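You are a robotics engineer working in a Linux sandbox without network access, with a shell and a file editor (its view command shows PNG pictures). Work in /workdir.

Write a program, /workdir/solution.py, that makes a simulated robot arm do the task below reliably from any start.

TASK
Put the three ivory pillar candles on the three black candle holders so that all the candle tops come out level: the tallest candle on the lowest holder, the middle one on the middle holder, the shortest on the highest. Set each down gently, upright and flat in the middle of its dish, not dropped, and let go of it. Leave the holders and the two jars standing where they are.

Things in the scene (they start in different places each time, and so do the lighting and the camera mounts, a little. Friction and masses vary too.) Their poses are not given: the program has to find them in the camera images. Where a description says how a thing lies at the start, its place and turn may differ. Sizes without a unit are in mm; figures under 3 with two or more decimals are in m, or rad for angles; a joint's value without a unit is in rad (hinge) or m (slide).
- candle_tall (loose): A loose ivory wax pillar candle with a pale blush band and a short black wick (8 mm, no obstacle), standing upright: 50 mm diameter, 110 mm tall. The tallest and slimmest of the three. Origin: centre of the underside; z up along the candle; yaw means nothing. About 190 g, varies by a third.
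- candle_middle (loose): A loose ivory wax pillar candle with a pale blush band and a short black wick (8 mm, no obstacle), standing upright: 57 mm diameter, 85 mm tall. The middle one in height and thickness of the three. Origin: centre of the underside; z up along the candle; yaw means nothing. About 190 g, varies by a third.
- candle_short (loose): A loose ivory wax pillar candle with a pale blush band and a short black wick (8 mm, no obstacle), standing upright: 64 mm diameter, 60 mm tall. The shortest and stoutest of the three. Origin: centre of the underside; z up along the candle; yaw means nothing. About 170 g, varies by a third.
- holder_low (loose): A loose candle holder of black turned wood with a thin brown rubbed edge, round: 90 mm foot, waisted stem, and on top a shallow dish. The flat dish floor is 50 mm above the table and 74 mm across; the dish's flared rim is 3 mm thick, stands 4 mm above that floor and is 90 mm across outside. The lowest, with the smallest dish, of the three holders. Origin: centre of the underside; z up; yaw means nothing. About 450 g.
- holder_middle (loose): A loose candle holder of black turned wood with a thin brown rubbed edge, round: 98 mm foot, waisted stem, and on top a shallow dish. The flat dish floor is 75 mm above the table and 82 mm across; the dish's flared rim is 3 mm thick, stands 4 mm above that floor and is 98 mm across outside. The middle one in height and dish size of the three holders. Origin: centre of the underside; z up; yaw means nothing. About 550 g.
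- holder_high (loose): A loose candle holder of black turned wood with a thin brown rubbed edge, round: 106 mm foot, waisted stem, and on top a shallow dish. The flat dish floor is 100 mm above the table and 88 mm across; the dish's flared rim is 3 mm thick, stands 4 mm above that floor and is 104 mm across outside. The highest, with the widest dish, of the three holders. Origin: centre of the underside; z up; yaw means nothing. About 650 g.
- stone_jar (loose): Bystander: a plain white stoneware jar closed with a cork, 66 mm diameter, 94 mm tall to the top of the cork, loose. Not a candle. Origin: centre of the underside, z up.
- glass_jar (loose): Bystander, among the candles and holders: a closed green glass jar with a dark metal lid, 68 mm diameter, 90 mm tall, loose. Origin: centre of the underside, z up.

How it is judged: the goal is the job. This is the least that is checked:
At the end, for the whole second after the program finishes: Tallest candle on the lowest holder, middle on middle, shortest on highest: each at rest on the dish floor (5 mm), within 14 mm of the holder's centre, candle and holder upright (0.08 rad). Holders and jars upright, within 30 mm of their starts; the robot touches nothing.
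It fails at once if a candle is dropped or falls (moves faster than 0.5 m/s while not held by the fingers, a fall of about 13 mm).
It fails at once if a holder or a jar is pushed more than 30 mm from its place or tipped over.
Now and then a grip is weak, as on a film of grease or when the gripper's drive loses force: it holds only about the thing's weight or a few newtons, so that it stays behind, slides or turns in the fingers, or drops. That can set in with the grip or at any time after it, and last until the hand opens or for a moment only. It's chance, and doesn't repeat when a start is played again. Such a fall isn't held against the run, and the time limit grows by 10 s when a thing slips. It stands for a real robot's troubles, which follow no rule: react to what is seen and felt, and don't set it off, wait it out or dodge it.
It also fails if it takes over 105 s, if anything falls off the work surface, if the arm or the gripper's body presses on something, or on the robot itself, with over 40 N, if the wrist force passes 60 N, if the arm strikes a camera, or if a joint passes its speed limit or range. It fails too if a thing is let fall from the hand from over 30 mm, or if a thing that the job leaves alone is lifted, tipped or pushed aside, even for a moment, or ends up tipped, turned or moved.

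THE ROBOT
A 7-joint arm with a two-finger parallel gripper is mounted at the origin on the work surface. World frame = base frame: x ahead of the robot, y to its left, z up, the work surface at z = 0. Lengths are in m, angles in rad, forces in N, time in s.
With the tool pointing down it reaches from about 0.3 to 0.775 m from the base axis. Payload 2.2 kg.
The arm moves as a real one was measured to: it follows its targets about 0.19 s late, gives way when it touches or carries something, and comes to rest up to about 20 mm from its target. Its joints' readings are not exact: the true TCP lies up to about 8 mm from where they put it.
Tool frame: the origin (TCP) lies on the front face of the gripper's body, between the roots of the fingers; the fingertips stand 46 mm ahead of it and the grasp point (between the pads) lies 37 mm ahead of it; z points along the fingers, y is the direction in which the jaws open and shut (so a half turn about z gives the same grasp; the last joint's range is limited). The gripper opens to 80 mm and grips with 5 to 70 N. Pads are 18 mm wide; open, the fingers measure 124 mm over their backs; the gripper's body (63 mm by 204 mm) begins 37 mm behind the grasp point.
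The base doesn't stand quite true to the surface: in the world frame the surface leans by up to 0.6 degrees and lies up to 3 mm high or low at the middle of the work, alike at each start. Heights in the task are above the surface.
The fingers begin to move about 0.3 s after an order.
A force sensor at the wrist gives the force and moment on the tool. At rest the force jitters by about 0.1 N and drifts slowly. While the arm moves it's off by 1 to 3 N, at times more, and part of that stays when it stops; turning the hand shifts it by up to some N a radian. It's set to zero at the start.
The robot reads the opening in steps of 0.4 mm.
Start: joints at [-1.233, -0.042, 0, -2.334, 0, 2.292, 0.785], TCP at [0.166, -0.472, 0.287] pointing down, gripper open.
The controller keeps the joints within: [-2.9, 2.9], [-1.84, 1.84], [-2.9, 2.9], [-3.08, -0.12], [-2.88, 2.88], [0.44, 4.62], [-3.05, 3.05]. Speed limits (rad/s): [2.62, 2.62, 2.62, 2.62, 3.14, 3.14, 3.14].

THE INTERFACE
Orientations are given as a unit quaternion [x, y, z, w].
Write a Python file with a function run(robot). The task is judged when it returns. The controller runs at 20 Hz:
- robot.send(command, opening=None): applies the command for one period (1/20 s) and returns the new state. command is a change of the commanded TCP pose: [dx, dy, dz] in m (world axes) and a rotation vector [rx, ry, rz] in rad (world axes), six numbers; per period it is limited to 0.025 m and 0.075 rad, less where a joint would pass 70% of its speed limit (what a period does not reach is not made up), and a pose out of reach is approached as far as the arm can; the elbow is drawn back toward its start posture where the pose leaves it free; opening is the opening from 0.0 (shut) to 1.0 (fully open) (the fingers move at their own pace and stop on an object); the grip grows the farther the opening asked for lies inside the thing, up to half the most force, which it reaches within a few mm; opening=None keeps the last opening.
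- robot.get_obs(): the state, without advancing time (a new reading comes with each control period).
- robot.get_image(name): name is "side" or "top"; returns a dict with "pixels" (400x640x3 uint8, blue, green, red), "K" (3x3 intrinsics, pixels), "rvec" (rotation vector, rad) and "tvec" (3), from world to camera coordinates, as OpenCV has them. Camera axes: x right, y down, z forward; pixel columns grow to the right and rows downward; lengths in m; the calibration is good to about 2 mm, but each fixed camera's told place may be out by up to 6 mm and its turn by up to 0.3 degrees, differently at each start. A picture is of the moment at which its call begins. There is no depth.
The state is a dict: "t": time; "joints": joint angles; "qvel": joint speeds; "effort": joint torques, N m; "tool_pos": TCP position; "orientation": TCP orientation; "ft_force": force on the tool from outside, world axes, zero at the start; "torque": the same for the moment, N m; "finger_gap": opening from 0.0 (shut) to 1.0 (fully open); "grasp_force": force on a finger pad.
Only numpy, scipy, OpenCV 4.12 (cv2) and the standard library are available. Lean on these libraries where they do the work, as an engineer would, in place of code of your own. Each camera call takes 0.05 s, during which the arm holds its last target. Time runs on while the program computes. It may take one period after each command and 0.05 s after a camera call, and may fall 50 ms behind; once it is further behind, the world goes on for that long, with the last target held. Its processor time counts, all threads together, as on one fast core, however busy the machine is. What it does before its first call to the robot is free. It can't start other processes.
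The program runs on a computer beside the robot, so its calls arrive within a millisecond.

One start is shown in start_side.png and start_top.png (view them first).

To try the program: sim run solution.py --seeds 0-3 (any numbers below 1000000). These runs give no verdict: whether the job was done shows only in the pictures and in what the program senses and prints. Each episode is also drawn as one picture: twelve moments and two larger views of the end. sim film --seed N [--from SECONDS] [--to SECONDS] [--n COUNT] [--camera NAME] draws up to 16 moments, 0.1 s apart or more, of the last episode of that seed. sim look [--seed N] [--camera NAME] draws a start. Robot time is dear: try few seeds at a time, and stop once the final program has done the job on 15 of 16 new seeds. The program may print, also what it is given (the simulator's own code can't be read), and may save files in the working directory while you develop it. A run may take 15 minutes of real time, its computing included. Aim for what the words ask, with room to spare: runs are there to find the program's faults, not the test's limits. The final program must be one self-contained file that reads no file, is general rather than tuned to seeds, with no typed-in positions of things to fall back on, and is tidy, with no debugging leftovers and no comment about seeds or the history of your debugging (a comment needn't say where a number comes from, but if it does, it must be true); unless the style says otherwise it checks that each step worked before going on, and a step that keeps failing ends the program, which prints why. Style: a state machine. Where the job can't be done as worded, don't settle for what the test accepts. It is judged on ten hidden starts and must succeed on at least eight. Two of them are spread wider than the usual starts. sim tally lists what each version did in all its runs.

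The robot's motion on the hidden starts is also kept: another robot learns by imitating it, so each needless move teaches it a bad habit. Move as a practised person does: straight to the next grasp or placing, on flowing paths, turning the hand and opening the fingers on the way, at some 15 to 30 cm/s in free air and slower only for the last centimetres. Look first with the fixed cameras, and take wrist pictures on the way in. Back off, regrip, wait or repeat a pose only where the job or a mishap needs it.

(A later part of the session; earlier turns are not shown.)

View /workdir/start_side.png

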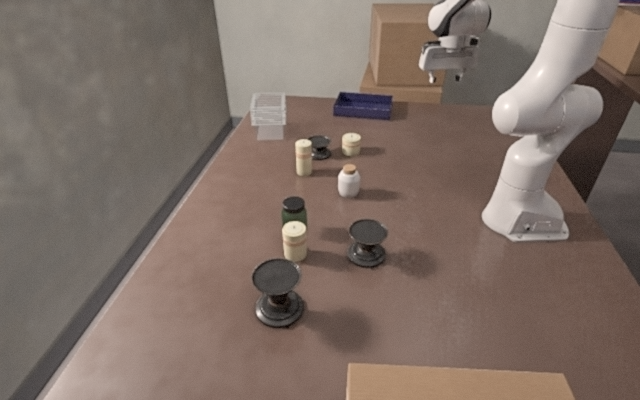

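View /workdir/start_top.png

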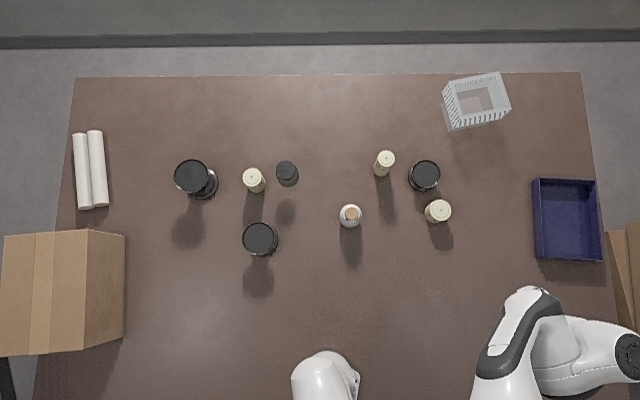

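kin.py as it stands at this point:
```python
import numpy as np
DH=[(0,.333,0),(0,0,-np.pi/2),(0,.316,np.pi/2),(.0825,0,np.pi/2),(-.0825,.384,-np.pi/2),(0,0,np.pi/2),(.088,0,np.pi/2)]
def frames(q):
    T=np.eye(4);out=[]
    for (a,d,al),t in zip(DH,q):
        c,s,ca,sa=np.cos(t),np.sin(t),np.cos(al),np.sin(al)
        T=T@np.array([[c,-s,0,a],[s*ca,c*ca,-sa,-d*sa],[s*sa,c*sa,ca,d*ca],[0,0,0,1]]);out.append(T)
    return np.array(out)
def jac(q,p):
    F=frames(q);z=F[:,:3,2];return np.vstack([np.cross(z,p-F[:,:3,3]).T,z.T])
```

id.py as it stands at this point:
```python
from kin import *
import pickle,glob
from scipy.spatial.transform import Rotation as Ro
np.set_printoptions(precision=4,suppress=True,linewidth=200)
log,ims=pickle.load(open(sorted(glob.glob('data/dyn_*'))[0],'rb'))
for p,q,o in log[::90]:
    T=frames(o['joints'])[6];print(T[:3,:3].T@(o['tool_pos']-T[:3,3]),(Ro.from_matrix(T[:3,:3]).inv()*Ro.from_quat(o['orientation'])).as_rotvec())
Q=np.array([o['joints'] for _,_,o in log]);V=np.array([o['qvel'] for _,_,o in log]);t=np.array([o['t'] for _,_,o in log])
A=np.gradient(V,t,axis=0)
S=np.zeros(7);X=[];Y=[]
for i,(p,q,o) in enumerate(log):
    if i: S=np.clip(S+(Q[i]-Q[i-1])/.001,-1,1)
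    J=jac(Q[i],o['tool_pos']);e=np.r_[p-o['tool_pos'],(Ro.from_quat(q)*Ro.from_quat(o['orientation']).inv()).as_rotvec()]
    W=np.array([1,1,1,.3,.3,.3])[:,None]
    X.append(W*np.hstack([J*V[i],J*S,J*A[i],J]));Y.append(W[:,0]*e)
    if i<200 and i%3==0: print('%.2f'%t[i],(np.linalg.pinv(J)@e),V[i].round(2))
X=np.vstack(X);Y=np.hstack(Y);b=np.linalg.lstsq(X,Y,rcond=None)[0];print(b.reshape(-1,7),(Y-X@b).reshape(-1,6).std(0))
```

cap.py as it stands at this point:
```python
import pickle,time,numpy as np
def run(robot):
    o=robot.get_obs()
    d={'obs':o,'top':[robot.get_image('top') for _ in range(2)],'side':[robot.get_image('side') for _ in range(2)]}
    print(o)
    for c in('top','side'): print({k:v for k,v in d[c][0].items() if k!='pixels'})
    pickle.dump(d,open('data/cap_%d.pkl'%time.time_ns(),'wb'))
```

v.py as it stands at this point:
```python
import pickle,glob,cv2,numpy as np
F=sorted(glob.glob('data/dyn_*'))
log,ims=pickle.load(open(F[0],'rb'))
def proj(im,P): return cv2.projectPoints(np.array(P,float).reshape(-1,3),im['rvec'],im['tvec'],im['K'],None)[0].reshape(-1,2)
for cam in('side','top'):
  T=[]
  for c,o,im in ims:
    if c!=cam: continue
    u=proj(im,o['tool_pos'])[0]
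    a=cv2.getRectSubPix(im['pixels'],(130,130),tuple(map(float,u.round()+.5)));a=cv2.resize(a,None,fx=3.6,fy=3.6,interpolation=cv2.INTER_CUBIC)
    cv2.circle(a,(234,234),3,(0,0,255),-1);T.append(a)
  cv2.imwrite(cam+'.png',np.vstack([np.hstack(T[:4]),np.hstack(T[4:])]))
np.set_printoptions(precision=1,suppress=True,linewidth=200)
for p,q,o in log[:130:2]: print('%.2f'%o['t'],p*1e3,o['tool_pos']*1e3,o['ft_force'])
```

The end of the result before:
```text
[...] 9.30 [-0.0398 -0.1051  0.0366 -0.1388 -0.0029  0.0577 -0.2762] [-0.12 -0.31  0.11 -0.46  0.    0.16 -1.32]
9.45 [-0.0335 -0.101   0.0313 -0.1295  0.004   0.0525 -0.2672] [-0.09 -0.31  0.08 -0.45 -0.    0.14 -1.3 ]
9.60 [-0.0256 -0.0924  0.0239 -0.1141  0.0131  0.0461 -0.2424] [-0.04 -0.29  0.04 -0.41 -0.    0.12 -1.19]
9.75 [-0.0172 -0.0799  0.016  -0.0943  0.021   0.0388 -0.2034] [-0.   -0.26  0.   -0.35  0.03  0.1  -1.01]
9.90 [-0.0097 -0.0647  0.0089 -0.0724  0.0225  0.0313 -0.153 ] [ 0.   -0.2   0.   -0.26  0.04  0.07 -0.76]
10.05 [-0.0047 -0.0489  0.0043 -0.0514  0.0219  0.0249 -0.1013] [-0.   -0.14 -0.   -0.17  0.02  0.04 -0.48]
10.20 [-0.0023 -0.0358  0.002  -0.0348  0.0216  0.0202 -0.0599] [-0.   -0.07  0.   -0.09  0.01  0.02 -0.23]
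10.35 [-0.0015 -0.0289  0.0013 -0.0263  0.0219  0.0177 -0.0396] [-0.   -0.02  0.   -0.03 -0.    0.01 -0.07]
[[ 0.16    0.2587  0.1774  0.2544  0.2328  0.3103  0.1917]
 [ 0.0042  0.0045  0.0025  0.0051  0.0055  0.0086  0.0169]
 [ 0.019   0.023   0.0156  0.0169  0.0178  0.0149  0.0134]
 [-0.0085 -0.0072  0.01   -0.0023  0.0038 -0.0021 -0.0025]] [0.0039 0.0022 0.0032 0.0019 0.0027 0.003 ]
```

```bash
cd /workdir; cat > id.py <<'E'
from kin import *
import pickle,glob
from scipy.spatial.transform import Rotation as Ro
from scipy.optimize import least_squares
np.set_printoptions(precision=4,suppress=True,linewidth=200)
log,ims=pickle.load(open(sorted(glob.glob('data/dyn_*'))[0],'rb'))
Q=np.array([o['joints'] for _,_,o in log]);V=np.array([o['qvel'] for _,_,o in log]);t=np.array([o['t'] for _,_,o in log])
A=np.gradient(V,t,axis=0)
W=np.array([1,1,1,.3,.3,.3])[:,None]
Js=[jac(Q[i],o['tool_pos']) for i,(p,q,o) in enumerate(log)]
Jf=[jac(Q[i],frames(Q[i])[6][:3,3]+.107*frames(Q[i])[6][:3,2]) for i,(p,q,o) in enumerate(log)]
E=np.array([np.r_[p-o['tool_pos'],(Ro.from_quat(q)*Ro.from_quat(o['orientation']).inv()).as_rotvec()] for p,q,o in log])
mov=np.linalg.norm(V,axis=1)>.25
def fit(k,show=False):
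  S=np.zeros(7);X=[]
  for i in range(len(log)):
    if i: S=np.clip(S+(Q[i]-Q[i-1])/.001,-1,1)
    J=Js[i];K=np.diag([40,30,50,25,35,25,10])+Jf[i].T@np.diag([k[0]]*3+[k[1]]*3)@Jf[i];C=J@np.linalg.inv(K)
    X.append(W*np.hstack([C*V[i],C*S,(J@V[i])[:,None],(J@A[i])[:,None]]))
  X=np.array(X);Y=E*W.T
  b=np.linalg.lstsq(X[mov].reshape(-1,X.shape[2]),Y[mov].ravel(),rcond=None)[0];r=Y-X@b
  if show: print(k,b[:14].reshape(2,7),b[14:],r[mov].std(0),r[~mov].std(0))
  return r[mov].ravel()
for k in([0,0],[400,15],[750,15]):fit(k,1)
fit(least_squares(fit,[400,15],x_scale=[100,5]).x,1)
E
python3 id.py
```

```text
[0, 0] [[-1.9734  1.3388 -1.2801  1.3506 -0.0944  2.9916 -0.2262]
 [ 0.1986  0.1492  0.1346  0.0222  0.1731  0.0524  0.2319]] [0.2094 0.0148] [0.0038 0.0028 0.0043 0.0024 0.0028 0.002 ] [0.0046 0.0025 0.0022 0.0018 0.0036 0.0043]
[400, 15] [[-7.3798  1.7739  2.3518  2.3112  1.8067  1.5494  0.1692]
 [ 1.1616  1.0579  0.5325  0.8331  0.434   0.4063  0.618 ]] [0.1815 0.0148] [0.0029 0.0027 0.003  0.0024 0.0022 0.0018] [0.0019 0.0019 0.0019 0.0021 0.0026 0.0042]
[750, 15] [[-8.4149  2.0713  2.6466  3.0098  1.7754  0.7158  0.1743]
 [ 1.3981  1.4553  0.423   1.2733  0.4272  0.3479  0.6021]] [0.1818 0.0149] [0.0031 0.003  0.003  0.0024 0.002  0.0018] [0.0021 0.0017 0.0019 0.0022 0.0025 0.0042]
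[326.6824  10.9482] [[-5.6667  1.724   2.7668  2.36    1.971   1.6571  0.1842]
 [ 1.0061  0.9691  0.4641  0.7496  0.3924  0.378   0.5283]] [0.1787 0.0148] [0.0029 0.0026 0.003  0.0023 0.0023 0.0018] [0.0019 0.0018 0.0019 0.002  0.0026 0.0043]
```

```bash
cd /workdir; sim run cap.py --seeds 10-25 | grep -c ran; cat > v.py <<'E'
import pickle,glob,cv2,numpy as np
F=sorted(glob.glob('data/cap_*'))[4:]
T=[pickle.load(open(f,'rb'))['top'][0]['pixels'][60:330,90:540] for f in F]
cv2.imwrite('m.png',np.vstack([np.hstack(T[i:i+4]) for i in range(0,16,4)]))
T=[pickle.load(open(f,'rb'))['side'][0]['pixels'][80:380,150:500] for f in F]
cv2.imwrite('m2.png',np.vstack([np.hstack(T[i:i+4]) for i in range(0,16,4)]))
E
python3 v.py
```

View /workdir/m.png

View /workdir/m2.png

```text
16
```

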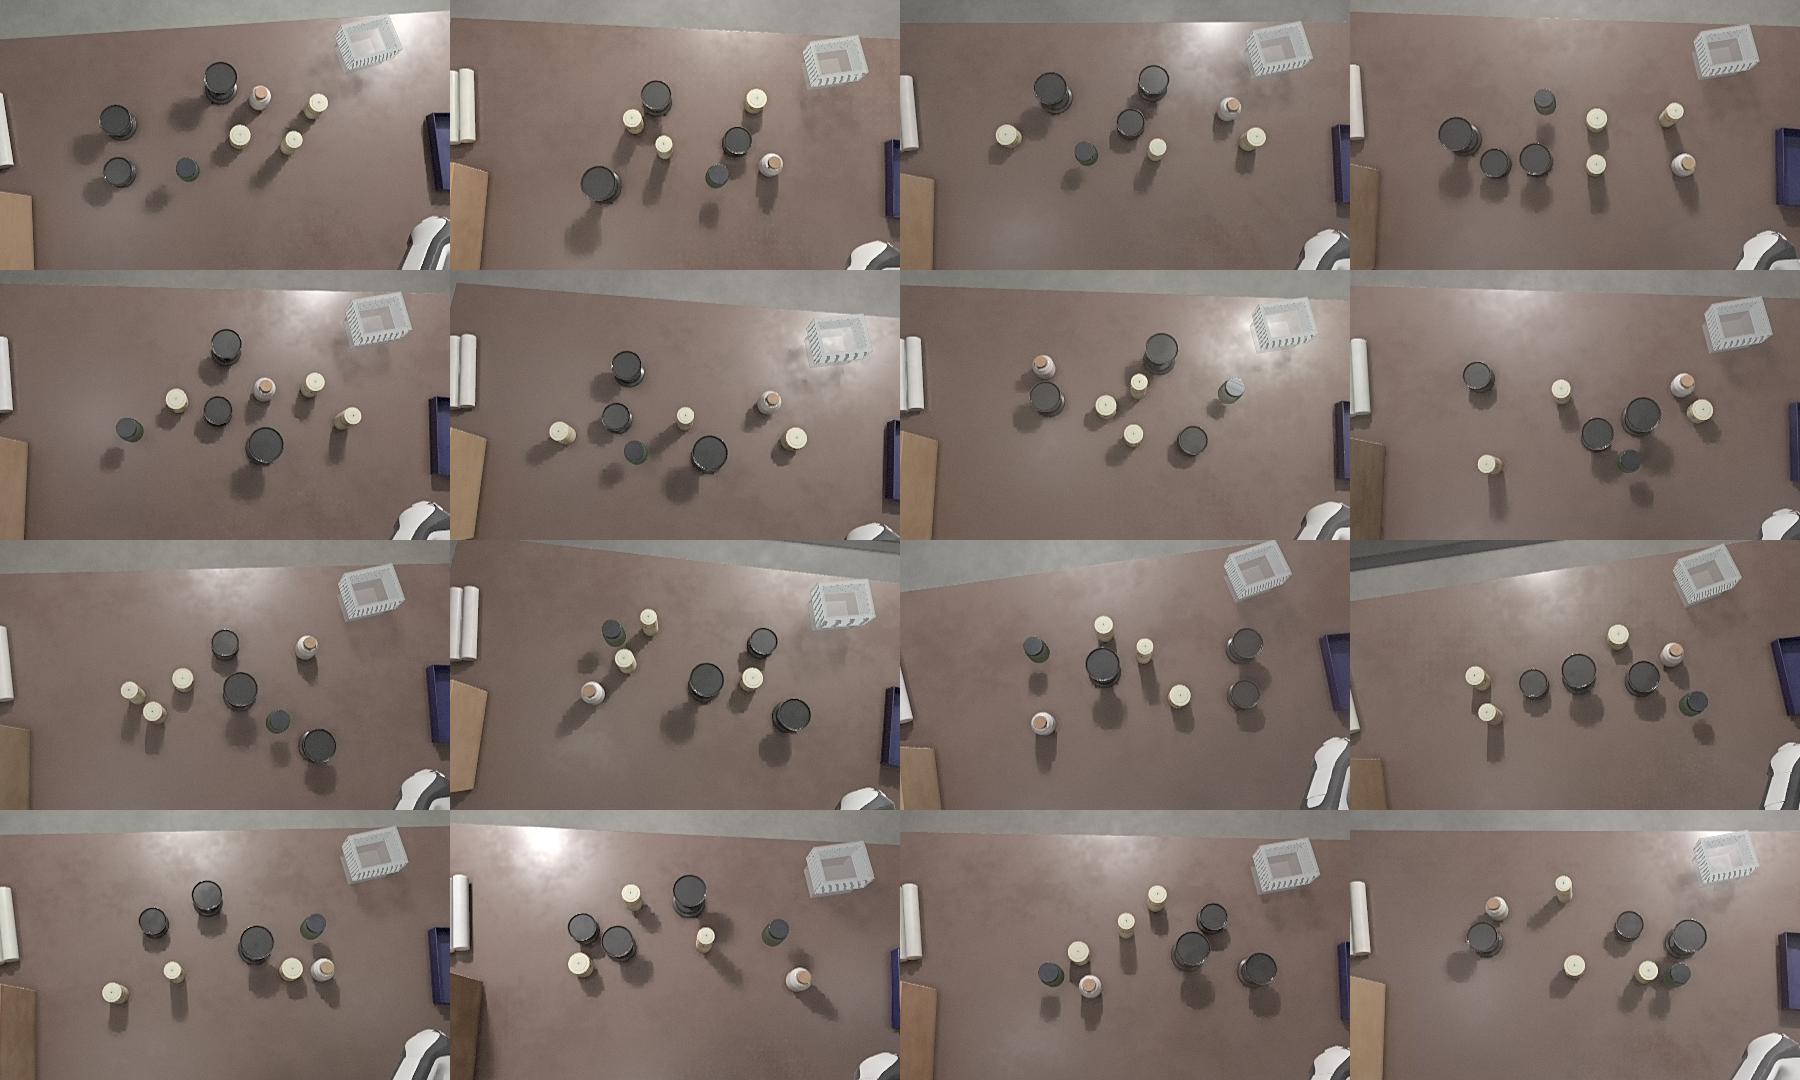

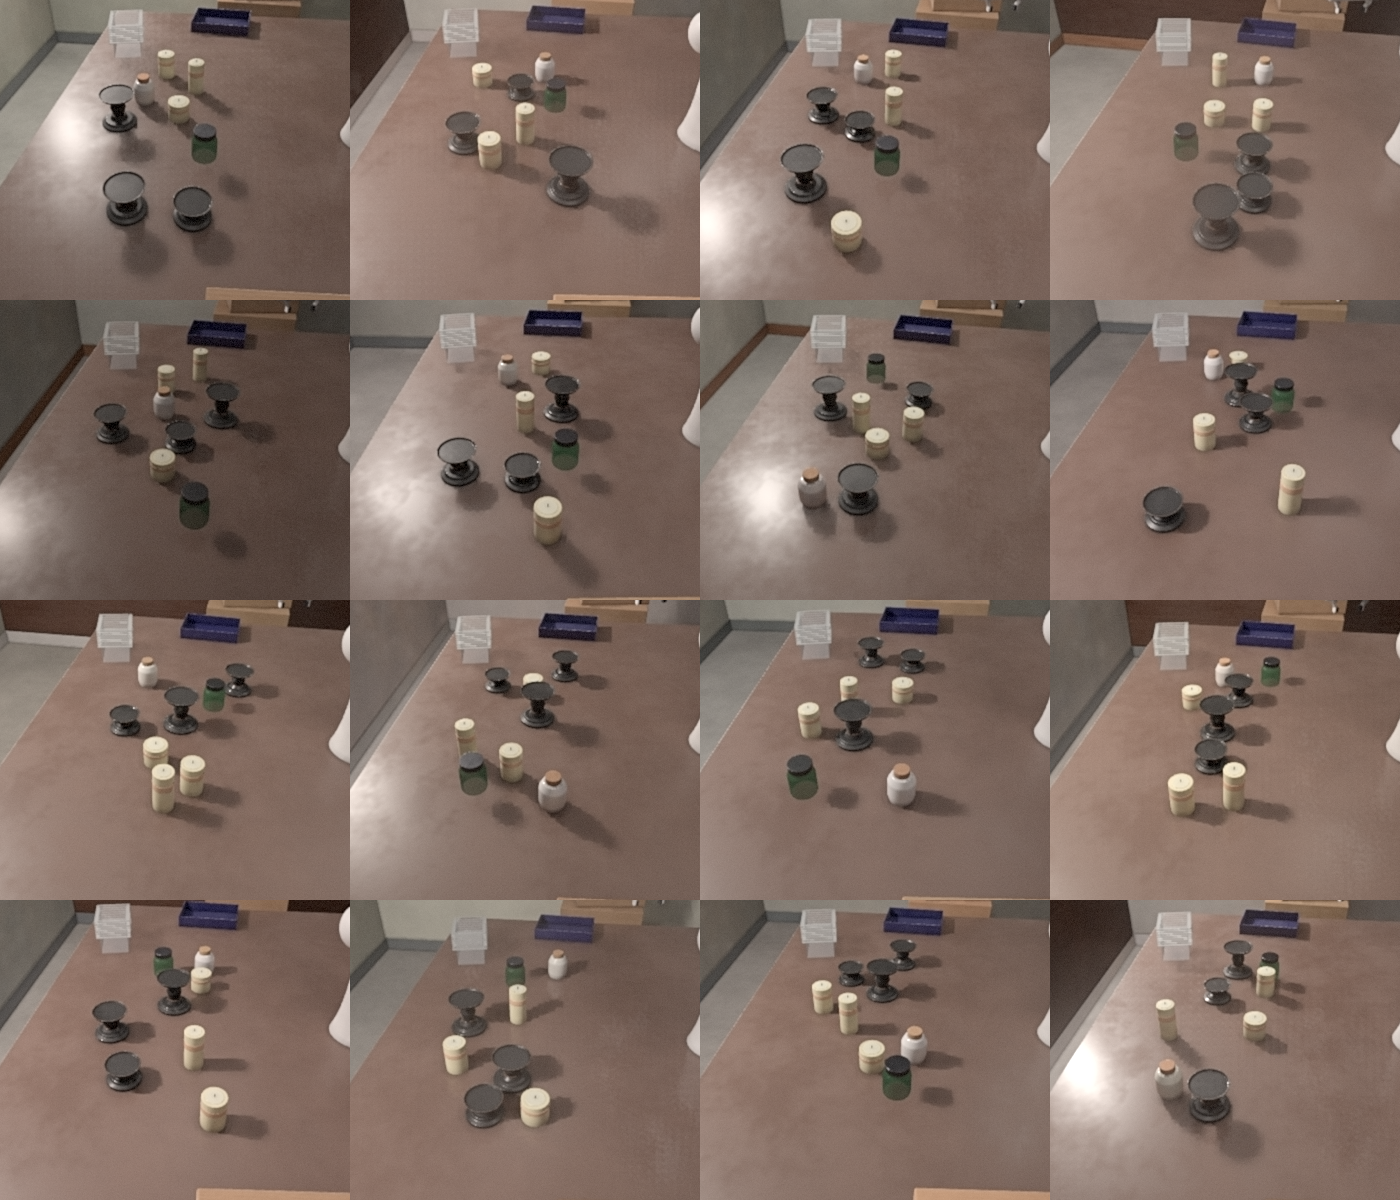

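```bash
cd /workdir; cat > per.py <<'E'
import itertools
from dataclasses import dataclass
import cv2
import numpy as np
from scipy.optimize import least_squares, linear_sum_assignment
from scipy.spatial.transform import Rotation

cv2.setNumThreads(1)
UP = np.array([0.0, 0.0, 1.0])

@dataclass
class Thing:
    """An upright solid of revolution: a stack of (radius, bottom, top) drums."""
    name: str
    kind: str
    drums: tuple
    floor: float = 0.0
    pos: np.ndarray = None

    @property
    def radius(self):
        return self.drums[-1][0]

    @property
    def height(self):
        return self.drums[-1][2]

def candle(name, diameter, height):
    return Thing(name, "candle", ((diameter / 2, 0.0, height),))

def holder(name, foot, dish, floor):
    return Thing(name, "holder", ((foot / 2, 0.0, 0.008), (0.018, 0.008, floor), (dish / 2, floor + 0.001, floor + 0.004)), floor)

def make_things():
    return [candle("tall candle", 0.050, 0.110), candle("middle candle", 0.057, 0.085), candle("short candle", 0.064, 0.060),
            holder("low holder", 0.090, 0.090, 0.050), holder("middle holder", 0.098, 0.098, 0.075), holder("high holder", 0.106, 0.104, 0.100),
            Thing("stone jar", "stone", ((0.033, 0.004, 0.070), (0.018, 0.070, 0.094))),
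            Thing("glass jar", "glass", ((0.034, 0.0, 0.072), (0.029, 0.074, 0.090)))]

class View:
    def __init__(self, shot):
        self.K = shot["K"]
        self.R = cv2.Rodrigues(np.asarray(shot["rvec"], float))[0]
        self.eye = -self.R.T @ np.ravel(shot["tvec"])
        self.lab = cv2.cvtColor(shot["pixels"].astype(np.float32) / 255, cv2.COLOR_BGR2Lab)
        self.pixels = shot["pixels"]

    def project(self, points, error=None):
        rays = np.asarray(points) - self.eye
        if error is not None:
            rays = rays - error[:3]
            rays = rays + np.cross(error[3:], rays)
        uvw = rays @ (self.K @ self.R).T
        return uvw[..., :2] / uvw[..., 2:]

    def backproject(self, pixel, z):
        ray = np.linalg.solve(self.K @ self.R, np.append(pixel, 1.0))
        return self.eye + ray * (z - self.eye[2]) / ray[2]

    def sample(self, pixels):
        return cv2.remap(self.lab, pixels.astype(np.float32), None, cv2.INTER_LINEAR, borderMode=cv2.BORDER_REPLICATE)

WEIGHT = np.array([1, 2.0, 2.0], np.float32)
AREA = (0.2, 0.85, -0.55, 0.55)
CELL = 0.003

def plan_view(view, z):
    x, y = np.mgrid[AREA[0]:AREA[1]:CELL, AREA[2]:AREA[3]:CELL]
    grid = np.dstack([x, y, np.full_like(x, z)])
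    return grid, view.sample(view.project(grid))

def disc_candidates(view, thing, count=3):
    grid, lab = plan_view(view, thing.height)
    soft = cv2.GaussianBlur(lab * WEIGHT, (0, 0), 0.7)
    gx, gy = cv2.Sobel(soft, -1, 0, 1, scale=1 / 8), cv2.Sobel(soft, -1, 1, 0, scale=1 / 8)
    s3 = lambda a: a[..., 0] + a[..., 1] + a[..., 2]
    xx, yy, xy = s3(gx * gx), s3(gy * gy), s3(gx * gy)
    norm = xx + yy + 3.0 ** 2
    r = thing.radius / CELL
    n = int(r) + 3
    i, j = np.mgrid[-n:n + 1, -n:n + 1]
    d, a = np.hypot(i, j), np.arctan2(j, i)
    ring = np.exp(-0.5 * ((d - r) / 0.6) ** 2)
    ring /= ring.sum()
    score = cv2.filter2D((xx - yy) / norm, -1, ring * np.cos(2 * a)) + cv2.filter2D(2 * xy / norm, -1, ring * np.sin(2 * a))
    disc = (d < r - 1.5) / np.sum(d < r - 1.5)
    inside = cv2.filter2D(lab, -1, disc)
    L, A, B = cv2.split(inside)
    if thing.kind == "candle":
        ok = (B - A > 7) & (L > 55)
    elif thing.kind == "stone":
        ok = (B > 10) & (A > 3)
    else:
        ok = (A < 4) & (B < 7)
    score = score * ok
    out = []
    for _ in range(count):
        k = np.unravel_index(np.argmax(score), score.shape)
        out.append((float(score[k]), grid[k] - UP * thing.height, inside[k]))
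        score[np.hypot(*(grid - grid[k])[..., :2].T).T < 0.04] = -1
    return out
E
cat > t1.py <<'E'
from per import *
import pickle,glob,time
np.set_printoptions(precision=2,suppress=True,linewidth=220)
for f in sorted(glob.glob('data/cap_*')):
    d=pickle.load(open(f,'rb'));v=View(d['top'][0]);t=time.process_time();print()
    for th in make_things():
        if th.name in('tall candle','short candle','low holder','high holder'):continue
        c=disc_candidates(v,th,4 if th.kind in('candle','holder') else 2)
        print(th.kind,' | '.join('%.2f %s %s'%(s,p[:2],l.round()) for s,p,l in c))
print(time.process_time()-t)
E
python3 t1.py
```

```text

candle 0.92 [ 0.6  -0.08] [88. -3. 11.] | 0.80 [ 0.45 -0.22] [89. -2. 11.] | 0.74 [0.33 0.39] [80. -3. 10.] | 0.60 [0.63 0.1 ] [73.  4. 12.]
holder 0.65 [ 0.65 -0.2 ] [39. -0.  1.] | 0.48 [0.51 0.29] [33.  0.  2.] | 0.45 [0.52 0.12] [35.  0.  2.] | 0.37 [ 0.61 -0.18] [32.  0.  2.]
stone 0.76 [0.64 0.11] [68.  7. 19.] | 0.10 [ 0.56 -0.07] [38.  3. 11.]
glass 0.71 [ 0.43 -0.11] [43. -1. -1.] | 0.32 [0.53 0.29] [36. -0.  1.]

candle 0.94 [0.49 0.1 ] [83. -2.  9.] | 0.85 [ 0.55 -0.19] [84. -2.  9.] | 0.82 [0.5  0.28] [83. -2. 10.] | -0.00 [ 0.2  -0.55] [83.  0.  1.]
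holder 0.64 [0.64 0.27] [32.  0.  1.] | 0.60 [ 0.58 -0.36] [29.  0.  1.] | 0.48 [ 0.43 -0.27] [29.  1.  1.] | 0.34 [ 0.55 -0.33] [27.  0.  1.]
stone 0.75 [0.58 0.1 ] [65.  7. 17.] | 0.00 [ 0.2  -0.55] [57.  1.  0.]
glass 0.70 [ 0.43 -0.08] [27.  0. -2.] | 0.34 [ 0.22 -0.52] [84.  1.  1.]

candle 0.91 [0.62 0.17] [89. -2. 10.] | 0.86 [0.49 0.18] [85. -2. 10.] | 0.77 [0.61 0.39] [89. -2. 11.] | 0.63 [ 0.4  -0.25] [68.  3. 11.]
holder 0.71 [0.49 0.04] [38.  0.  1.] | 0.70 [ 0.53 -0.15] [35.  0.  1.] | 0.53 [ 0.52 -0.3 ] [33.  0.  1.] | 0.40 [ 0.63 -0.15] [40.  1.  4.]
stone 0.76 [ 0.4  -0.26] [60.  6. 16.] | 0.07 [0.6  0.34] [55.  3. 11.]
glass 0.69 [ 0.65 -0.14] [37.  0. -1.] | 0.37 [ 0.22 -0.51] [87.  0.  2.]

candle 0.92 [ 0.68 -0.22] [88. -3. 10.] | 0.86 [0.5  0.03] [86. -3. 10.] | 0.80 [ 0.7  -0.11] [89. -2. 10.] | 0.00 [ 0.2  -0.55] [88. -0.  2.]
holder 0.68 [ 0.46 -0.18] [32.  0.  1.] | 0.64 [0.59 0.29] [34.  0.  1.] | 0.51 [0.39 0.3 ] [33.  0.  1.] | 0.37 [ 0.42 -0.26] [35.  1.  4.]
stone 0.65 [0.67 0.08] [68.  7. 15.] | 0.10 [ 0.65 -0.08] [46.  3. 11.]
glass 0.65 [ 0.41 -0.28] [28.  0. -1.] | 0.33 [ 0.21 -0.52] [86. -0.  2.]

candle 0.93 [ 0.62 -0.27] [88. -2. 10.] | 0.88 [ 0.54 -0.03] [84. -2.  9.] | 0.79 [ 0.51 -0.19] [86. -2. 10.] | 0.00 [ 0.2  -0.55] [82.  0.  1.]
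holder 0.62 [0.73 0.01] [33.  0.  1.] | 0.54 [0.45 0.33] [33.  0.  1.] | 0.53 [0.61 0.34] [29.  0.  1.] | 0.34 [0.68 0.02] [29.  0.  1.]
stone 0.74 [ 0.67 -0.1 ] [71.  9. 17.] | 0.00 [ 0.2  -0.55] [71.  0.  1.]
glass 0.67 [0.45 0.14] [33.  0. -1.] | 0.33 [0.47 0.33] [34.  0.  1.]

candle 0.93 [0.58 0.17] [88. -2. 11.] | 0.86 [ 0.67 -0.21] [89. -2. 11.] | 0.82 [0.51 0.07] [88. -2. 11.] | 0.58 [ 0.47 -0.26] [68.  4. 11.]
holder 0.75 [0.66 0.1 ] [40.  0.  2.] | 0.62 [0.38 0.26] [34.  0.  2.] | 0.60 [ 0.52 -0.15] [34.  0.  2.] | 0.28 [ 0.2  -0.53] [86.  0.  3.]
stone 0.74 [ 0.47 -0.26] [64.  6. 17.] | 0.01 [0.47 0.05] [42.  3. 10.]
glass 0.61 [ 0.43 -0.1 ] [39.  1. -1.] | 0.34 [ 0.21 -0.51] [87.  0.  3.]

candle 0.92 [ 0.53 -0.37] [83. -2.  9.] | 0.82 [0.54 0.38] [79. -2.  9.] | 0.80 [ 0.5  -0.07] [82. -2.  9.] | 0.47 [ 0.63 -0.3 ] [64.  4. 11.]
holder 0.75 [ 0.72 -0.06] [45.  0.  1.] | 0.55 [0.69 0.26] [33.  1.  1.] | 0.41 [0.57 0.01] [34.  1.  2.] | 0.35 [0.65 0.24] [29.  1.  2.]
stone 0.68 [ 0.63 -0.3 ] [67.  6. 16.] | 0.00 [ 0.2  -0.55] [64.  0.  1.]
glass 0.59 [0.49 0.15] [36.  1. -1.] | 0.32 [ 0.72 -0.08] [47.  0.  1.]

candle 0.94 [ 0.44 -0.06] [81. -2. 10.] | 0.87 [ 0.57 -0.06] [83. -2. 10.] | 0.76 [ 0.6 -0.3] [83. -2. 10.] | 0.61 [ 0.45 -0.32] [68.  4. 11.]
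holder 0.60 [0.45 0.12] [34.  1.  2.] | 0.56 [0.52 0.37] [34.  1.  1.] | 0.55 [0.43 0.24] [32.  1.  2.] | 0.33 [0.5  0.33] [31.  1.  2.]
stone 0.77 [ 0.45 -0.33] [64.  6. 18.] | 0.05 [ 0.59 -0.25] [52.  3. 11.]
glass 0.61 [0.64 0.11] [43.  0.  0.] | 0.36 [ 0.43 -0.31] [60.  3.  7.]

candle 0.92 [ 0.6  -0.25] [86. -2. 10.] | 0.86 [0.54 0.16] [81. -2.  9.] | 0.78 [ 0.5  -0.36] [84. -2. 10.] | 0.55 [ 0.58 -0.1 ] [61.  5. 12.]
holder 0.69 [0.72 0.02] [38.  0.  1.] | 0.62 [ 0.4  -0.11] [33.  0.  1.] | 0.59 [0.5  0.04] [31.  1.  1.] | 0.35 [0.63 0.06] [29.  3.  4.]
stone 0.75 [ 0.58 -0.1 ] [66.  7. 17.] | 0.00 [ 0.2  -0.55] [80.  0.  1.]
glass 0.64 [0.45 0.3 ] [36.  0. -1.] | 0.35 [0.52 0.03] [34.  0.  1.]

candle 0.85 [ 0.48 -0.34] [86. -2. 10.] | 0.84 [0.44 0.36] [81. -2.  9.] | 0.80 [ 0.52 -0.  ] [84. -2. 10.] | 0.06 [0.42 0.33] [57.  1. 11.]
holder 0.67 [ 0.41 -0.08] [33.  0.  1.] | 0.58 [0.66 0.19] [33.  0.  1.] | 0.57 [0.49 0.2 ] [34.  0.  1.] | 0.28 [0.58 0.25] [34.  4.  5.]
stone 0.64 [ 0.59 -0.26] [63.  6. 14.] | 0.00 [ 0.2  -0.55] [39.  0.  0.]
glass 0.66 [0.4  0.14] [32.  1. -1.] | 0.41 [ 0.42 -0.29] [32.  4.  5.]

candle 0.94 [0.44 0.01] [84. -2. 10.] | 0.85 [0.52 0.1 ] [83. -2. 10.] | 0.84 [ 0.6 -0. ] [86. -2. 10.] | 0.00 [ 0.2  -0.55] [69.  0.  2.]
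holder 0.64 [ 0.72 -0.07] [43.  1.  2.] | 0.54 [ 0.43 -0.16] [37.  1.  2.] | 0.40 [0.55 0.28] [37.  1.  2.] | 0.35 [ 0.67 -0.06] [37.  1.  2.]
stone 0.69 [0.65 0.3 ] [62.  7. 16.] | 0.10 [ 0.55 -0.  ] [43.  3. 11.]
glass 0.56 [ 0.6 -0.3] [69. -0. -0.] | 0.50 [ 0.52 -0.23] [38.  3.  5.]

candle 0.92 [0.58 0.09] [84. -2.  9.] | 0.82 [ 0.53 -0.33] [79. -2.  9.] | 0.74 [0.35 0.29] [81. -1.  9.] | 0.00 [ 0.2  -0.55] [84.  0.  1.]
holder 0.65 [ 0.45 -0.03] [33.  1.  1.] | 0.55 [ 0.52 -0.16] [32.  1.  1.] | 0.50 [0.6  0.33] [39.  1.  2.] | 0.43 [ 0.59 -0.29] [51.  4.  7.]
stone 0.74 [ 0.61 -0.29] [65.  7. 16.] | 0.00 [ 0.2  -0.55] [84.  0.  1.]
glass 0.53 [ 0.37 -0.12] [29.  1. -1.] | 0.37 [ 0.59 -0.27] [62.  3.  5.]

candle 0.91 [0.45 0.23] [80. -2.  9.] | 0.87 [0.55 0.14] [82. -2.  9.] | 0.74 [0.51 0.3 ] [80. -2. 10.] | 0.51 [ 0.64 -0.24] [62.  3. 11.]
holder 0.58 [ 0.51 -0.03] [33.  0.  1.] | 0.54 [0.65 0.01] [37.  1.  2.] | 0.54 [ 0.34 -0.25] [28.  0.  1.] | 0.25 [ 0.4  -0.15] [35.  2.  4.]
stone 0.63 [ 0.64 -0.24] [60.  5. 16.] | 0.00 [ 0.2  -0.55] [38.  0. -0.]
glass 0.57 [ 0.41 -0.14] [32. -0. -0.] | 0.35 [ 0.21 -0.5 ] [81.  0.  1.]

candle 0.88 [ 0.54 -0.2 ] [85. -3. 10.] | 0.88 [0.55 0.19] [82. -3. 10.] | 0.75 [0.69 0.14] [84. -2. 10.] | 0.00 [ 0.2  -0.55] [55. -0.  1.]
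holder 0.71 [ 0.45 -0.33] [31. -0.  1.] | 0.69 [ 0.52 -0.06] [34. -0.  1.] | 0.60 [ 0.65 -0.22] [39.  0.  1.] | 0.40 [0.64 0.23] [35.  0.  3.]
stone 0.75 [0.44 0.28] [57.  6. 15.] | 0.00 [ 0.2  -0.55] [45. -0.  0.]
glass 0.65 [0.64 0.25] [33.  0. -1.] | 0.51 [0.43 0.26] [64.  2.  7.]

candle 0.92 [0.7  0.04] [87. -2.  9.] | 0.83 [ 0.45 -0.15] [83. -2.  9.] | 0.80 [ 0.61 -0.07] [85. -1.  9.] | 0.00 [ 0.2  -0.55] [84.  1.  1.]
holder 0.69 [0.57 0.07] [36.  0.  0.] | 0.50 [ 0.58 -0.39] [34.  2.  2.] | 0.36 [0.64 0.27] [37.  1.  4.] | 0.32 [ 0.42 -0.34] [32.  2.  2.]
stone 0.78 [0.43 0.27] [58.  8. 15.] | 0.00 [ 0.2  -0.55] [84.  1.  1.]
glass 0.64 [0.66 0.27] [38. -0. -0.] | 0.48 [0.42 0.25] [61.  4.  7.]

candle 0.93 [0.6 0.3] [82. -2. 10.] | 0.86 [ 0.66 -0.14] [84. -2. 10.] | 0.78 [0.49 0.28] [81. -2. 10.] | 0.57 [ 0.58 -0.3 ] [64.  5. 12.]
holder 0.63 [ 0.57 -0.  ] [39.  1.  2.] | 0.63 [ 0.52 -0.19] [32.  1.  2.] | 0.54 [0.55 0.13] [36.  1.  2.] | 0.34 [ 0.43 -0.19] [30.  4.  5.]
stone 0.76 [ 0.58 -0.3 ] [65.  7. 17.] | 0.03 [0.47 0.24] [44.  3. 10.]
glass 0.69 [ 0.42 -0.33] [30.  1. -1.] | 0.34 [ 0.32 -0.33] [31.  4.  5.]

candle 0.89 [0.39 0.35] [83. -2. 10.] | 0.85 [ 0.45 -0.18] [83. -3. 10.] | 0.79 [0.45 0.18] [85. -2. 10.] | 0.68 [ 0.45 -0.27] [67.  3. 11.]
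holder 0.77 [0.69 0.07] [42.  0.  1.] | 0.64 [ 0.53 -0.08] [36. -0.  1.] | 0.61 [0.6  0.23] [34.  0.  1.] | 0.37 [ 0.57 -0.26] [37.  1.  3.]
stone 0.79 [ 0.44 -0.28] [64.  4. 17.] | 0.00 [ 0.2  -0.55] [86. -0.  1.]
glass 0.68 [ 0.58 -0.26] [36.  1. -2.] | 0.39 [ 0.38 -0.19] [32.  4.  5.]

candle 0.92 [0.69 0.18] [90. -1.  9.] | 0.87 [0.46 0.31] [88. -2.  9.] | 0.78 [ 0.57 -0.06] [86. -1. 10.] | 0.56 [ 0.46 -0.34] [65.  4. 12.]
holder 0.65 [0.54 0.2 ] [41.  1.  1.] | 0.63 [ 0.71 -0.01] [37.  1.  0.] | 0.58 [0.57 0.31] [42.  1.  1.] | 0.39 [ 0.67 -0.01] [31.  1.  1.]
stone 0.75 [ 0.46 -0.34] [61.  7. 17.] | 0.21 [ 0.53 -0.05] [45.  3. 11.]
glass 0.67 [ 0.6  -0.27] [33.  0. -2.] | 0.39 [0.58 0.32] [48.  1.  1.]

candle 0.92 [ 0.7  -0.05] [86. -1. 10.] | 0.86 [0.51 0.18] [82. -2.  9.] | 0.78 [0.61 0.05] [85. -1. 10.] | 0.00 [ 0.2  -0.55] [85.  1.  1.]
holder 0.52 [ 0.62 -0.21] [31.  1.  1.] | 0.52 [ 0.47 -0.36] [28.  1.  1.] | 0.47 [ 0.53 -0.15] [32.  1.  1.] | 0.41 [0.46 0.25] [38.  2.  3.]
stone 0.77 [0.42 0.15] [63.  6. 17.] | 0.00 [ 0.2  -0.55] [84.  1.  1.]
glass 0.68 [0.45 0.27] [35.  1. -2.] | 0.39 [ 0.59 -0.06] [30.  4.  5.]

candle 0.94 [ 0.44 -0.2 ] [85. -2.  9.] | 0.88 [0.45 0.02] [84. -2.  9.] | 0.73 [0.71 0.06] [86. -1.  9.] | 0.00 [ 0.2  -0.55] [55.  1.  0.]
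holder 0.62 [ 0.55 -0.33] [44.  1.  1.] | 0.56 [ 0.57 -0.15] [38.  1.  2.] | 0.39 [0.54 0.3 ] [38.  1.  1.] | 0.39 [ 0.52 -0.3 ] [37.  1.  2.]
stone 0.69 [0.64 0.27] [63.  8. 16.] | 0.32 [0.66 0.05] [45.  3. 12.]
glass 0.56 [ 0.43 -0.3 ] [36.  0. -0.] | 0.35 [ 0.59 -0.16] [41.  1.  1.]
0.256395307
```

```bash
cd /workdir; cat >> per.py <<'E'

ANGLES = np.linspace(0, 2 * np.pi, 48, endpoint=False)
CIRCLE = np.c_[np.cos(ANGLES), np.sin(ANGLES), 0 * ANGLES]
TANGENT = np.c_[-np.sin(ANGLES), np.cos(ANGLES), 0 * ANGLES]
CONTRAST = {"candle": (-0.5, 1.5, -1.5), "holder": (0.7, 1.5, 1.0), "stone": (-1.0, 1.0, 0.0), "glass": (0.5, 2.0, 0.0), "cap": (0.4, 0, 0)}

def pierces(points, eye, drums, grow, behind=False):
    ray = eye - points
    flat = ray[:, :2]
    nearest = -np.sum(points[:, :2] * flat, 1) / np.sum(flat * flat, 1)
    hit = np.zeros(len(points), bool)
    for radius, bottom, top in drums:
        ends = np.sort((np.array([[bottom], [top]]) - points[:, 2]) / ray[:, 2], axis=0)
        if not behind:
            ends[0] = np.maximum(ends[0], 0)
        t = np.clip(nearest, *ends)
        hit |= (ends[1] > ends[0]) & (np.linalg.norm(points[:, :2] + t[:, None] * flat, axis=1) < radius + grow)
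    return hit

def outline(view, thing, pos, others=(), turn=np.eye(3)):
    eye = (view.eye - pos) @ turn
    points, along = [], []
    across = np.cross(UP, eye) / np.linalg.norm(eye[:2])
    for radius, bottom, top in thing.drums:
        if radius < 0.02 and thing.kind == "holder":
            continue
        for z in (bottom, top):
            points.append(CIRCLE * radius + UP * z)
            along.append(TANGENT)
        steep = np.linalg.norm(eye[:2]) / np.linalg.norm(eye)
        for z in np.arange(bottom + 0.006, top - 0.005, 0.004 / steep):
            points.append([UP * z + across * radius, UP * z - across * radius])
            along.append([UP, -UP])
    points, along = np.vstack(points), np.vstack(along)
    keep = ~pierces(points, eye, thing.drums, -0.0004, behind=True)
    centres = (points * UP)[keep] @ turn.T + pos
    points, along = points[keep] @ turn.T + pos, along[keep] @ turn.T
    keep = np.ones(len(points), bool)
    for other in others:
        keep &= ~pierces(points - other.pos, view.eye - other.pos, other.drums, 0.004)
    return points[keep], along[keep], centres[keep], keep.mean()

def align(view, points, along, centres, kind, error=None, reach=3.0):
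    step = 0.25
    pixels = view.project(points, error)
    normal = (view.project(points + 1e-3 * along, error) - pixels) @ [[0, -1], [1, 0]]
    normal /= np.linalg.norm(normal, axis=1, keepdims=True)
    normal *= np.sign(np.sum(normal * (pixels - view.project(centres, error)), 1))[:, None]
    n = int(1.5 * reach / step) + 8
    offsets = np.arange(-n - 3, n + 4) * step
    profile = view.sample(pixels[:, None] + offsets[:, None] * normal[:, None]) @ np.float32(CONTRAST[kind])
    edge = np.maximum(profile[:, 6:] - profile[:, :-6], 0)
    edge = edge / (edge + 6.0)
    rows = np.arange(len(points))
    def score(moves):
        k = moves @ np.c_[normal, np.ones(len(normal))].T / step + n
        i = k.astype(int)
        return np.mean(edge[rows, i] + (k - i) * (edge[rows, i + 1] - edge[rows, i]), 1)
    best = np.zeros(3)
    for span, pitch, swell in ((reach, 0.5, (0,)), (0.4, 0.1, (-0.4, -0.2, 0, 0.2, 0.4))):
        axis = np.arange(-span, span + 1e-6, pitch)
        moves = best + np.stack(np.meshgrid(axis, axis, swell), -1).reshape(-1, 3)
        scores = score(moves)
        best = moves[np.argmax(scores)]
    return best, scores.max()

def find(views):
    top, side = views
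    things = make_things()
    options = []
    for t in things:
        row = []
        for s, pos, _ in disc_candidates(top, t, 4):
            if s < 0.2: continue
            shift, a = align(top, *outline(top, t, pos)[:3], t.kind, reach=2)
            pos = top.backproject(top.project(pos + UP * t.height) + shift[:2], t.height) - UP * t.height
            _, b = align(side, *outline(side, t, pos)[:3], t.kind, reach=5)
            row.append((s + a + b, pos, (s,a,b)))
        options.append(row)
    spots=[]
    for row in options:
        for _,p,_ in row:
            if all(np.linalg.norm(p-q)>0.045 for q in spots): spots.append(p)
    gain=np.zeros((8,len(spots)));where={}
    for i,row in enumerate(options):
        for s,p,x in row:
            j=np.argmin(np.linalg.norm(np.array(spots)-p,axis=1))
            if s>gain[i,j]: gain[i,j]=s;where[i,j]=p
    I,J=linear_sum_assignment(gain,maximize=True)
    for i,j in zip(I,J): things[i].pos=where[i,j]
    m=[]
    for i,j in zip(I,J):
        g=gain.copy();g[i,j]=0;a,b=linear_sum_assignment(g,maximize=True);m.append(gain[I,J].sum()-g[a,b].sum())
    return things,gain[I,J],np.array(m)
E
cat > t2.py <<'E'
from per import *
import pickle,glob,time
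np.set_printoptions(precision=2,suppress=True,linewidth=220)
def solve(views,things,meas):
    def un(x): return x[:12].reshape(2,6),x[12:15],x[15:].reshape(-1,2)
    def res(x):
        E,pl,XY=un(x);P=np.c_[XY,pl[0]+(XY-[.55,0])@pl[1:]]
        r=[(views[c].project(P[i]+UP*things[i].height*.7,E[c])-uv)/.25 for c,i,uv in meas]
        return np.r_[np.ravel(r),x[:15]/np.array(([.003]*3+[.0025]*3)*2+[.002,.006,.006])]
    s=least_squares(res,np.r_[np.zeros(15),np.ravel([t.pos[:2] for t in things])],x_scale=.003)
    return un(s.x),s.fun[:-15].reshape(-1,2)*.25
ALL=[];PL=[];TH=[];SW=[]
for f in sorted(glob.glob('data/cap_*')):
    d=pickle.load(open(f,'rb'));t0=time.process_time();views=[View(d[c][0]) for c in('top','side')]
    things,g,m=find(views);t1=time.process_time()-t0
    meas=[];sw=[]
    for c,v in enumerate(views):
        for i,t in enumerate(things[:6]):
            p,a,ce,fr=outline(v,t,t.pos,[o for o in things if o is not t])
            if fr<.5: continue
            sh,sc=align(v,p,a,ce,t.kind,reach=2 if c==0 else 5)
            meas.append((c,i,v.project(t.pos+UP*t.height*.7)+sh[:2]));SW.append((c,i,sh[2],sc))
    (E,pl,XY),r=solve(views,things[:6],meas)
    print(g,m.min().round(2),'t%.2f'%t1,'res',r.std().round(2),np.abs(r).max().round(2),pl*1e3,E[0]*1e3);PL.append(pl)
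    ALL+=[(c,i,*x) for (c,i,_),x in zip(meas,r)];TH.append([t.pos for t in things])
A=np.array(ALL);SW=np.array(SW)
for c in(0,1):
  for i in range(6):k=(A[:,0]==c)&(A[:,1]==i);print(c,i,A[k,2:].mean(0),A[k,2:].std(0),SW[k,2:].mean(0),SW[k,3].min())
print(np.mean(PL,0)*1e3,np.std(PL,0)*1e3);TH=np.array(TH);np.save('th.npy',TH)
print(TH.min((0,1)),TH.max((0,1)),np.linalg.norm(TH,axis=2).max(),np.linalg.norm(TH,axis=2).min())
R=np.array([max(d[0] for d in t.drums) for t in things]);G=np.linalg.norm(TH[:,:,None]-TH[:,None],axis=3)-R-R[:,None]+np.eye(8);print(G.min((1,2))*1e3)
E
python3 t2.py
```

```text
[1.81 2.   2.1  1.62 1.61 1.88 1.65 1.71] 0.06 t0.90 res 0.35 0.79 [ 0.6  -6.17 -5.68] [ 1.33 -1.73 -1.45  0.95  0.97 -1.36]
[2.33 2.26 2.32 1.75 1.63 1.79 2.11 1.86] 0.05 t0.75 res 0.62 1.42 [-1.52 45.34  9.33] [ 0.23 -2.51 -3.81  5.78 -2.76 -1.2 ]
[2.19 2.21 2.4  1.67 1.77 2.01 2.15 2.03] 0.63 t0.71 res 0.21 0.47 [-0.61  0.39  2.3 ] [-2.09 -0.22 -1.19  0.67 -1.72 -3.35]
[2.07 2.04 2.33 1.61 1.86 1.85 1.84 1.85] 0.51 t0.69 res 0.29 0.49 [ -0.33   2.6  -13.54] [ 0.49 -0.27  0.11 -0.67  0.45  1.18]
[2.14 2.1  2.23 1.55 1.77 1.83 1.75 1.85] 0.2 t0.79 res 0.14 0.26 [-0.06 -3.7  -8.6 ] [-0.25  1.38  2.45 -0.9  -0.14 -4.84]
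[2.19 2.26 2.16 1.85 1.83 1.64 1.85 1.62] 0.56 t0.79 res 0.15 0.32 [ 0.06 -2.77 -5.36] [ 3.48  0.25  1.52 -0.72  2.85  1.4 ]
[2.21 2.21 2.2  1.73 2.05 1.78 1.75 1.73] 0.59 t0.73 res 0.18 0.41 [  0.3  -12.56  -1.9 ] [-1.6  -0.07 -0.36  1.19 -1.2  -1.59]
[2.23 2.29 2.25 1.66 1.69 1.63 2.06 1.81] 0.61 t0.72 res 0.18 0.33 [-0.95  0.16 -9.14] [-0.16  1.97  0.63 -1.5  -0.03 -1.2 ]
[2.05 2.13 2.2  1.88 1.94 1.91 1.92 1.81] 0.53 t0.79 res 0.18 0.35 [ 0.21 -4.57 -4.45] [ 2.06 -0.8  -0.66  0.83  1.38  0.98]
[2.08 2.15 2.11 1.63 1.82 2.06 1.39 1.87] 0.62 t0.75 res 0.16 0.34 [-0.25 -6.73 -4.76] [ 2.01  0.23  1.19  0.73  2.05 -2.16]
[2.12 2.19 2.2  1.93 1.64 1.96 1.39 1.7 ] 0.09 t0.75 res 0.15 0.3 [ 0.27 -5.53  5.17] [-0.69 -0.32 -0.64 -0.07 -0.55 -0.73]
[2.15 2.22 1.93 1.8  1.67 1.6  1.93 1.58] 0.38 t0.74 res 0.32 0.67 [ 0.84 -7.66 -2.08] [ 1.84 -0.92  0.96  0.4   1.72 -0.44]
[2.22 2.24 2.2  2.06 1.6  1.93 1.73 1.82] 0.57 t0.74 res 0.11 0.22 [ 0.37 -1.59  3.25] [ 0.69 -0.99  0.2   1.18  0.72 -1.9 ]
[2.05 2.25 2.03 2.09 1.96 2.04 1.97 1.79] 0.51 t0.79 res 0.19 0.52 [-0.88 -2.94  2.6 ] [-1.06  2.03  1.35 -0.31  0.49 -3.06]
[1.96 2.15 2.33 1.3  1.55 1.99 2.07 1.94] 0.54 t0.76 res 0.25 0.5 [-0.26 -1.13 -1.99] [ 1.19 -0.52 -0.23  0.7   0.69 -2.54]
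[2.16 2.18 2.23 1.88 1.76 1.94 1.84 1.98] 0.73 t0.77 res 0.25 0.59 [0.23 1.03 1.62] [-2.73 -0.86 -2.99  1.44 -2.66 -1.84]
[2.23 2.24 2.35 2.06 2.18 2.04 2.08 1.84] 0.65 t0.76 res 0.17 0.35 [ -0.35 -15.67  -0.14] [-0.63  1.18  0.87 -0.54 -0.05 -4.28]
[2.27 2.15 2.33 1.98 1.83 1.89 2.06 1.85] 0.23 t0.68 res 0.29 0.49 [-0.25 -7.58 -1.53] [-0.34  0.62  0.07 -0.12 -0.2  -1.72]
[2.15 2.22 2.2  1.77 1.49 1.53 1.98 1.92] 0.53 t0.70 res 0.13 0.35 [1.32 5.41 2.79] [ 1.35 -2.65 -1.28  2.37  0.68 -2.84]
[1.97 2.26 2.2  1.94 1.63 1.95 1.56 1.51] 0.18 t0.75 res 0.16 0.32 [ 0.02 -8.7   0.31] [ 0.9   1.22  2.56 -1.65  1.62  1.48]
0 0 [0.01 0.  ] [0.28 0.16] [-0.11  0.68] 0.5998679202877812
0 1 [0.14 0.13] [0.14 0.08] [-0.18  0.69] 0.568390875050932
0 2 [0.16 0.07] [0.14 0.14] [-0.18  0.72] 0.6443004979957238
0 3 [-0.06 -0.08] [0.39 0.22] [-0.17  0.63] 0.4244638478410417
0 4 [-0.11 -0.08] [0.11 0.14] [-0.12  0.63] 0.48731875484291876
0 5 [-0.15 -0.07] [0.12 0.22] [-0.08  0.65] 0.5515196724686973
1 0 [0.01 0.04] [0.17 0.34] [-0.21  0.56] 0.33487136440596765
1 1 [-0.13  0.19] [0.08 0.23] [-0.22  0.59] 0.32098228477986884
1 2 [-0.09  0.23] [0.15 0.18] [-0.28  0.61] 0.4983062576779759
1 3 [ 0.08 -0.08] [0.24 0.39] [-0.35  0.54] 0.4409364369990972
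1 4 [ 0.09 -0.15] [0.15 0.18] [-0.4   0.56] 0.4094614803451753
1 5 [ 0.09 -0.24] [0.22 0.16] [-0.38  0.56] 0.46314153273784214
[-0.06 -1.62 -1.59] [ 0.63 11.84  5.27]
[ 0.33 -0.39 -0.  ] [0.72 0.4  0.  ] 0.7225404441244184 0.3908490483557382
[-88.42 -88.14  39.67  26.91  45.27  26.48  46.95  32.26  54.35  45.7  -89.76  29.63  34.14  38.7   50.11  42.73  34.17  32.02  40.42 -89.79]
```

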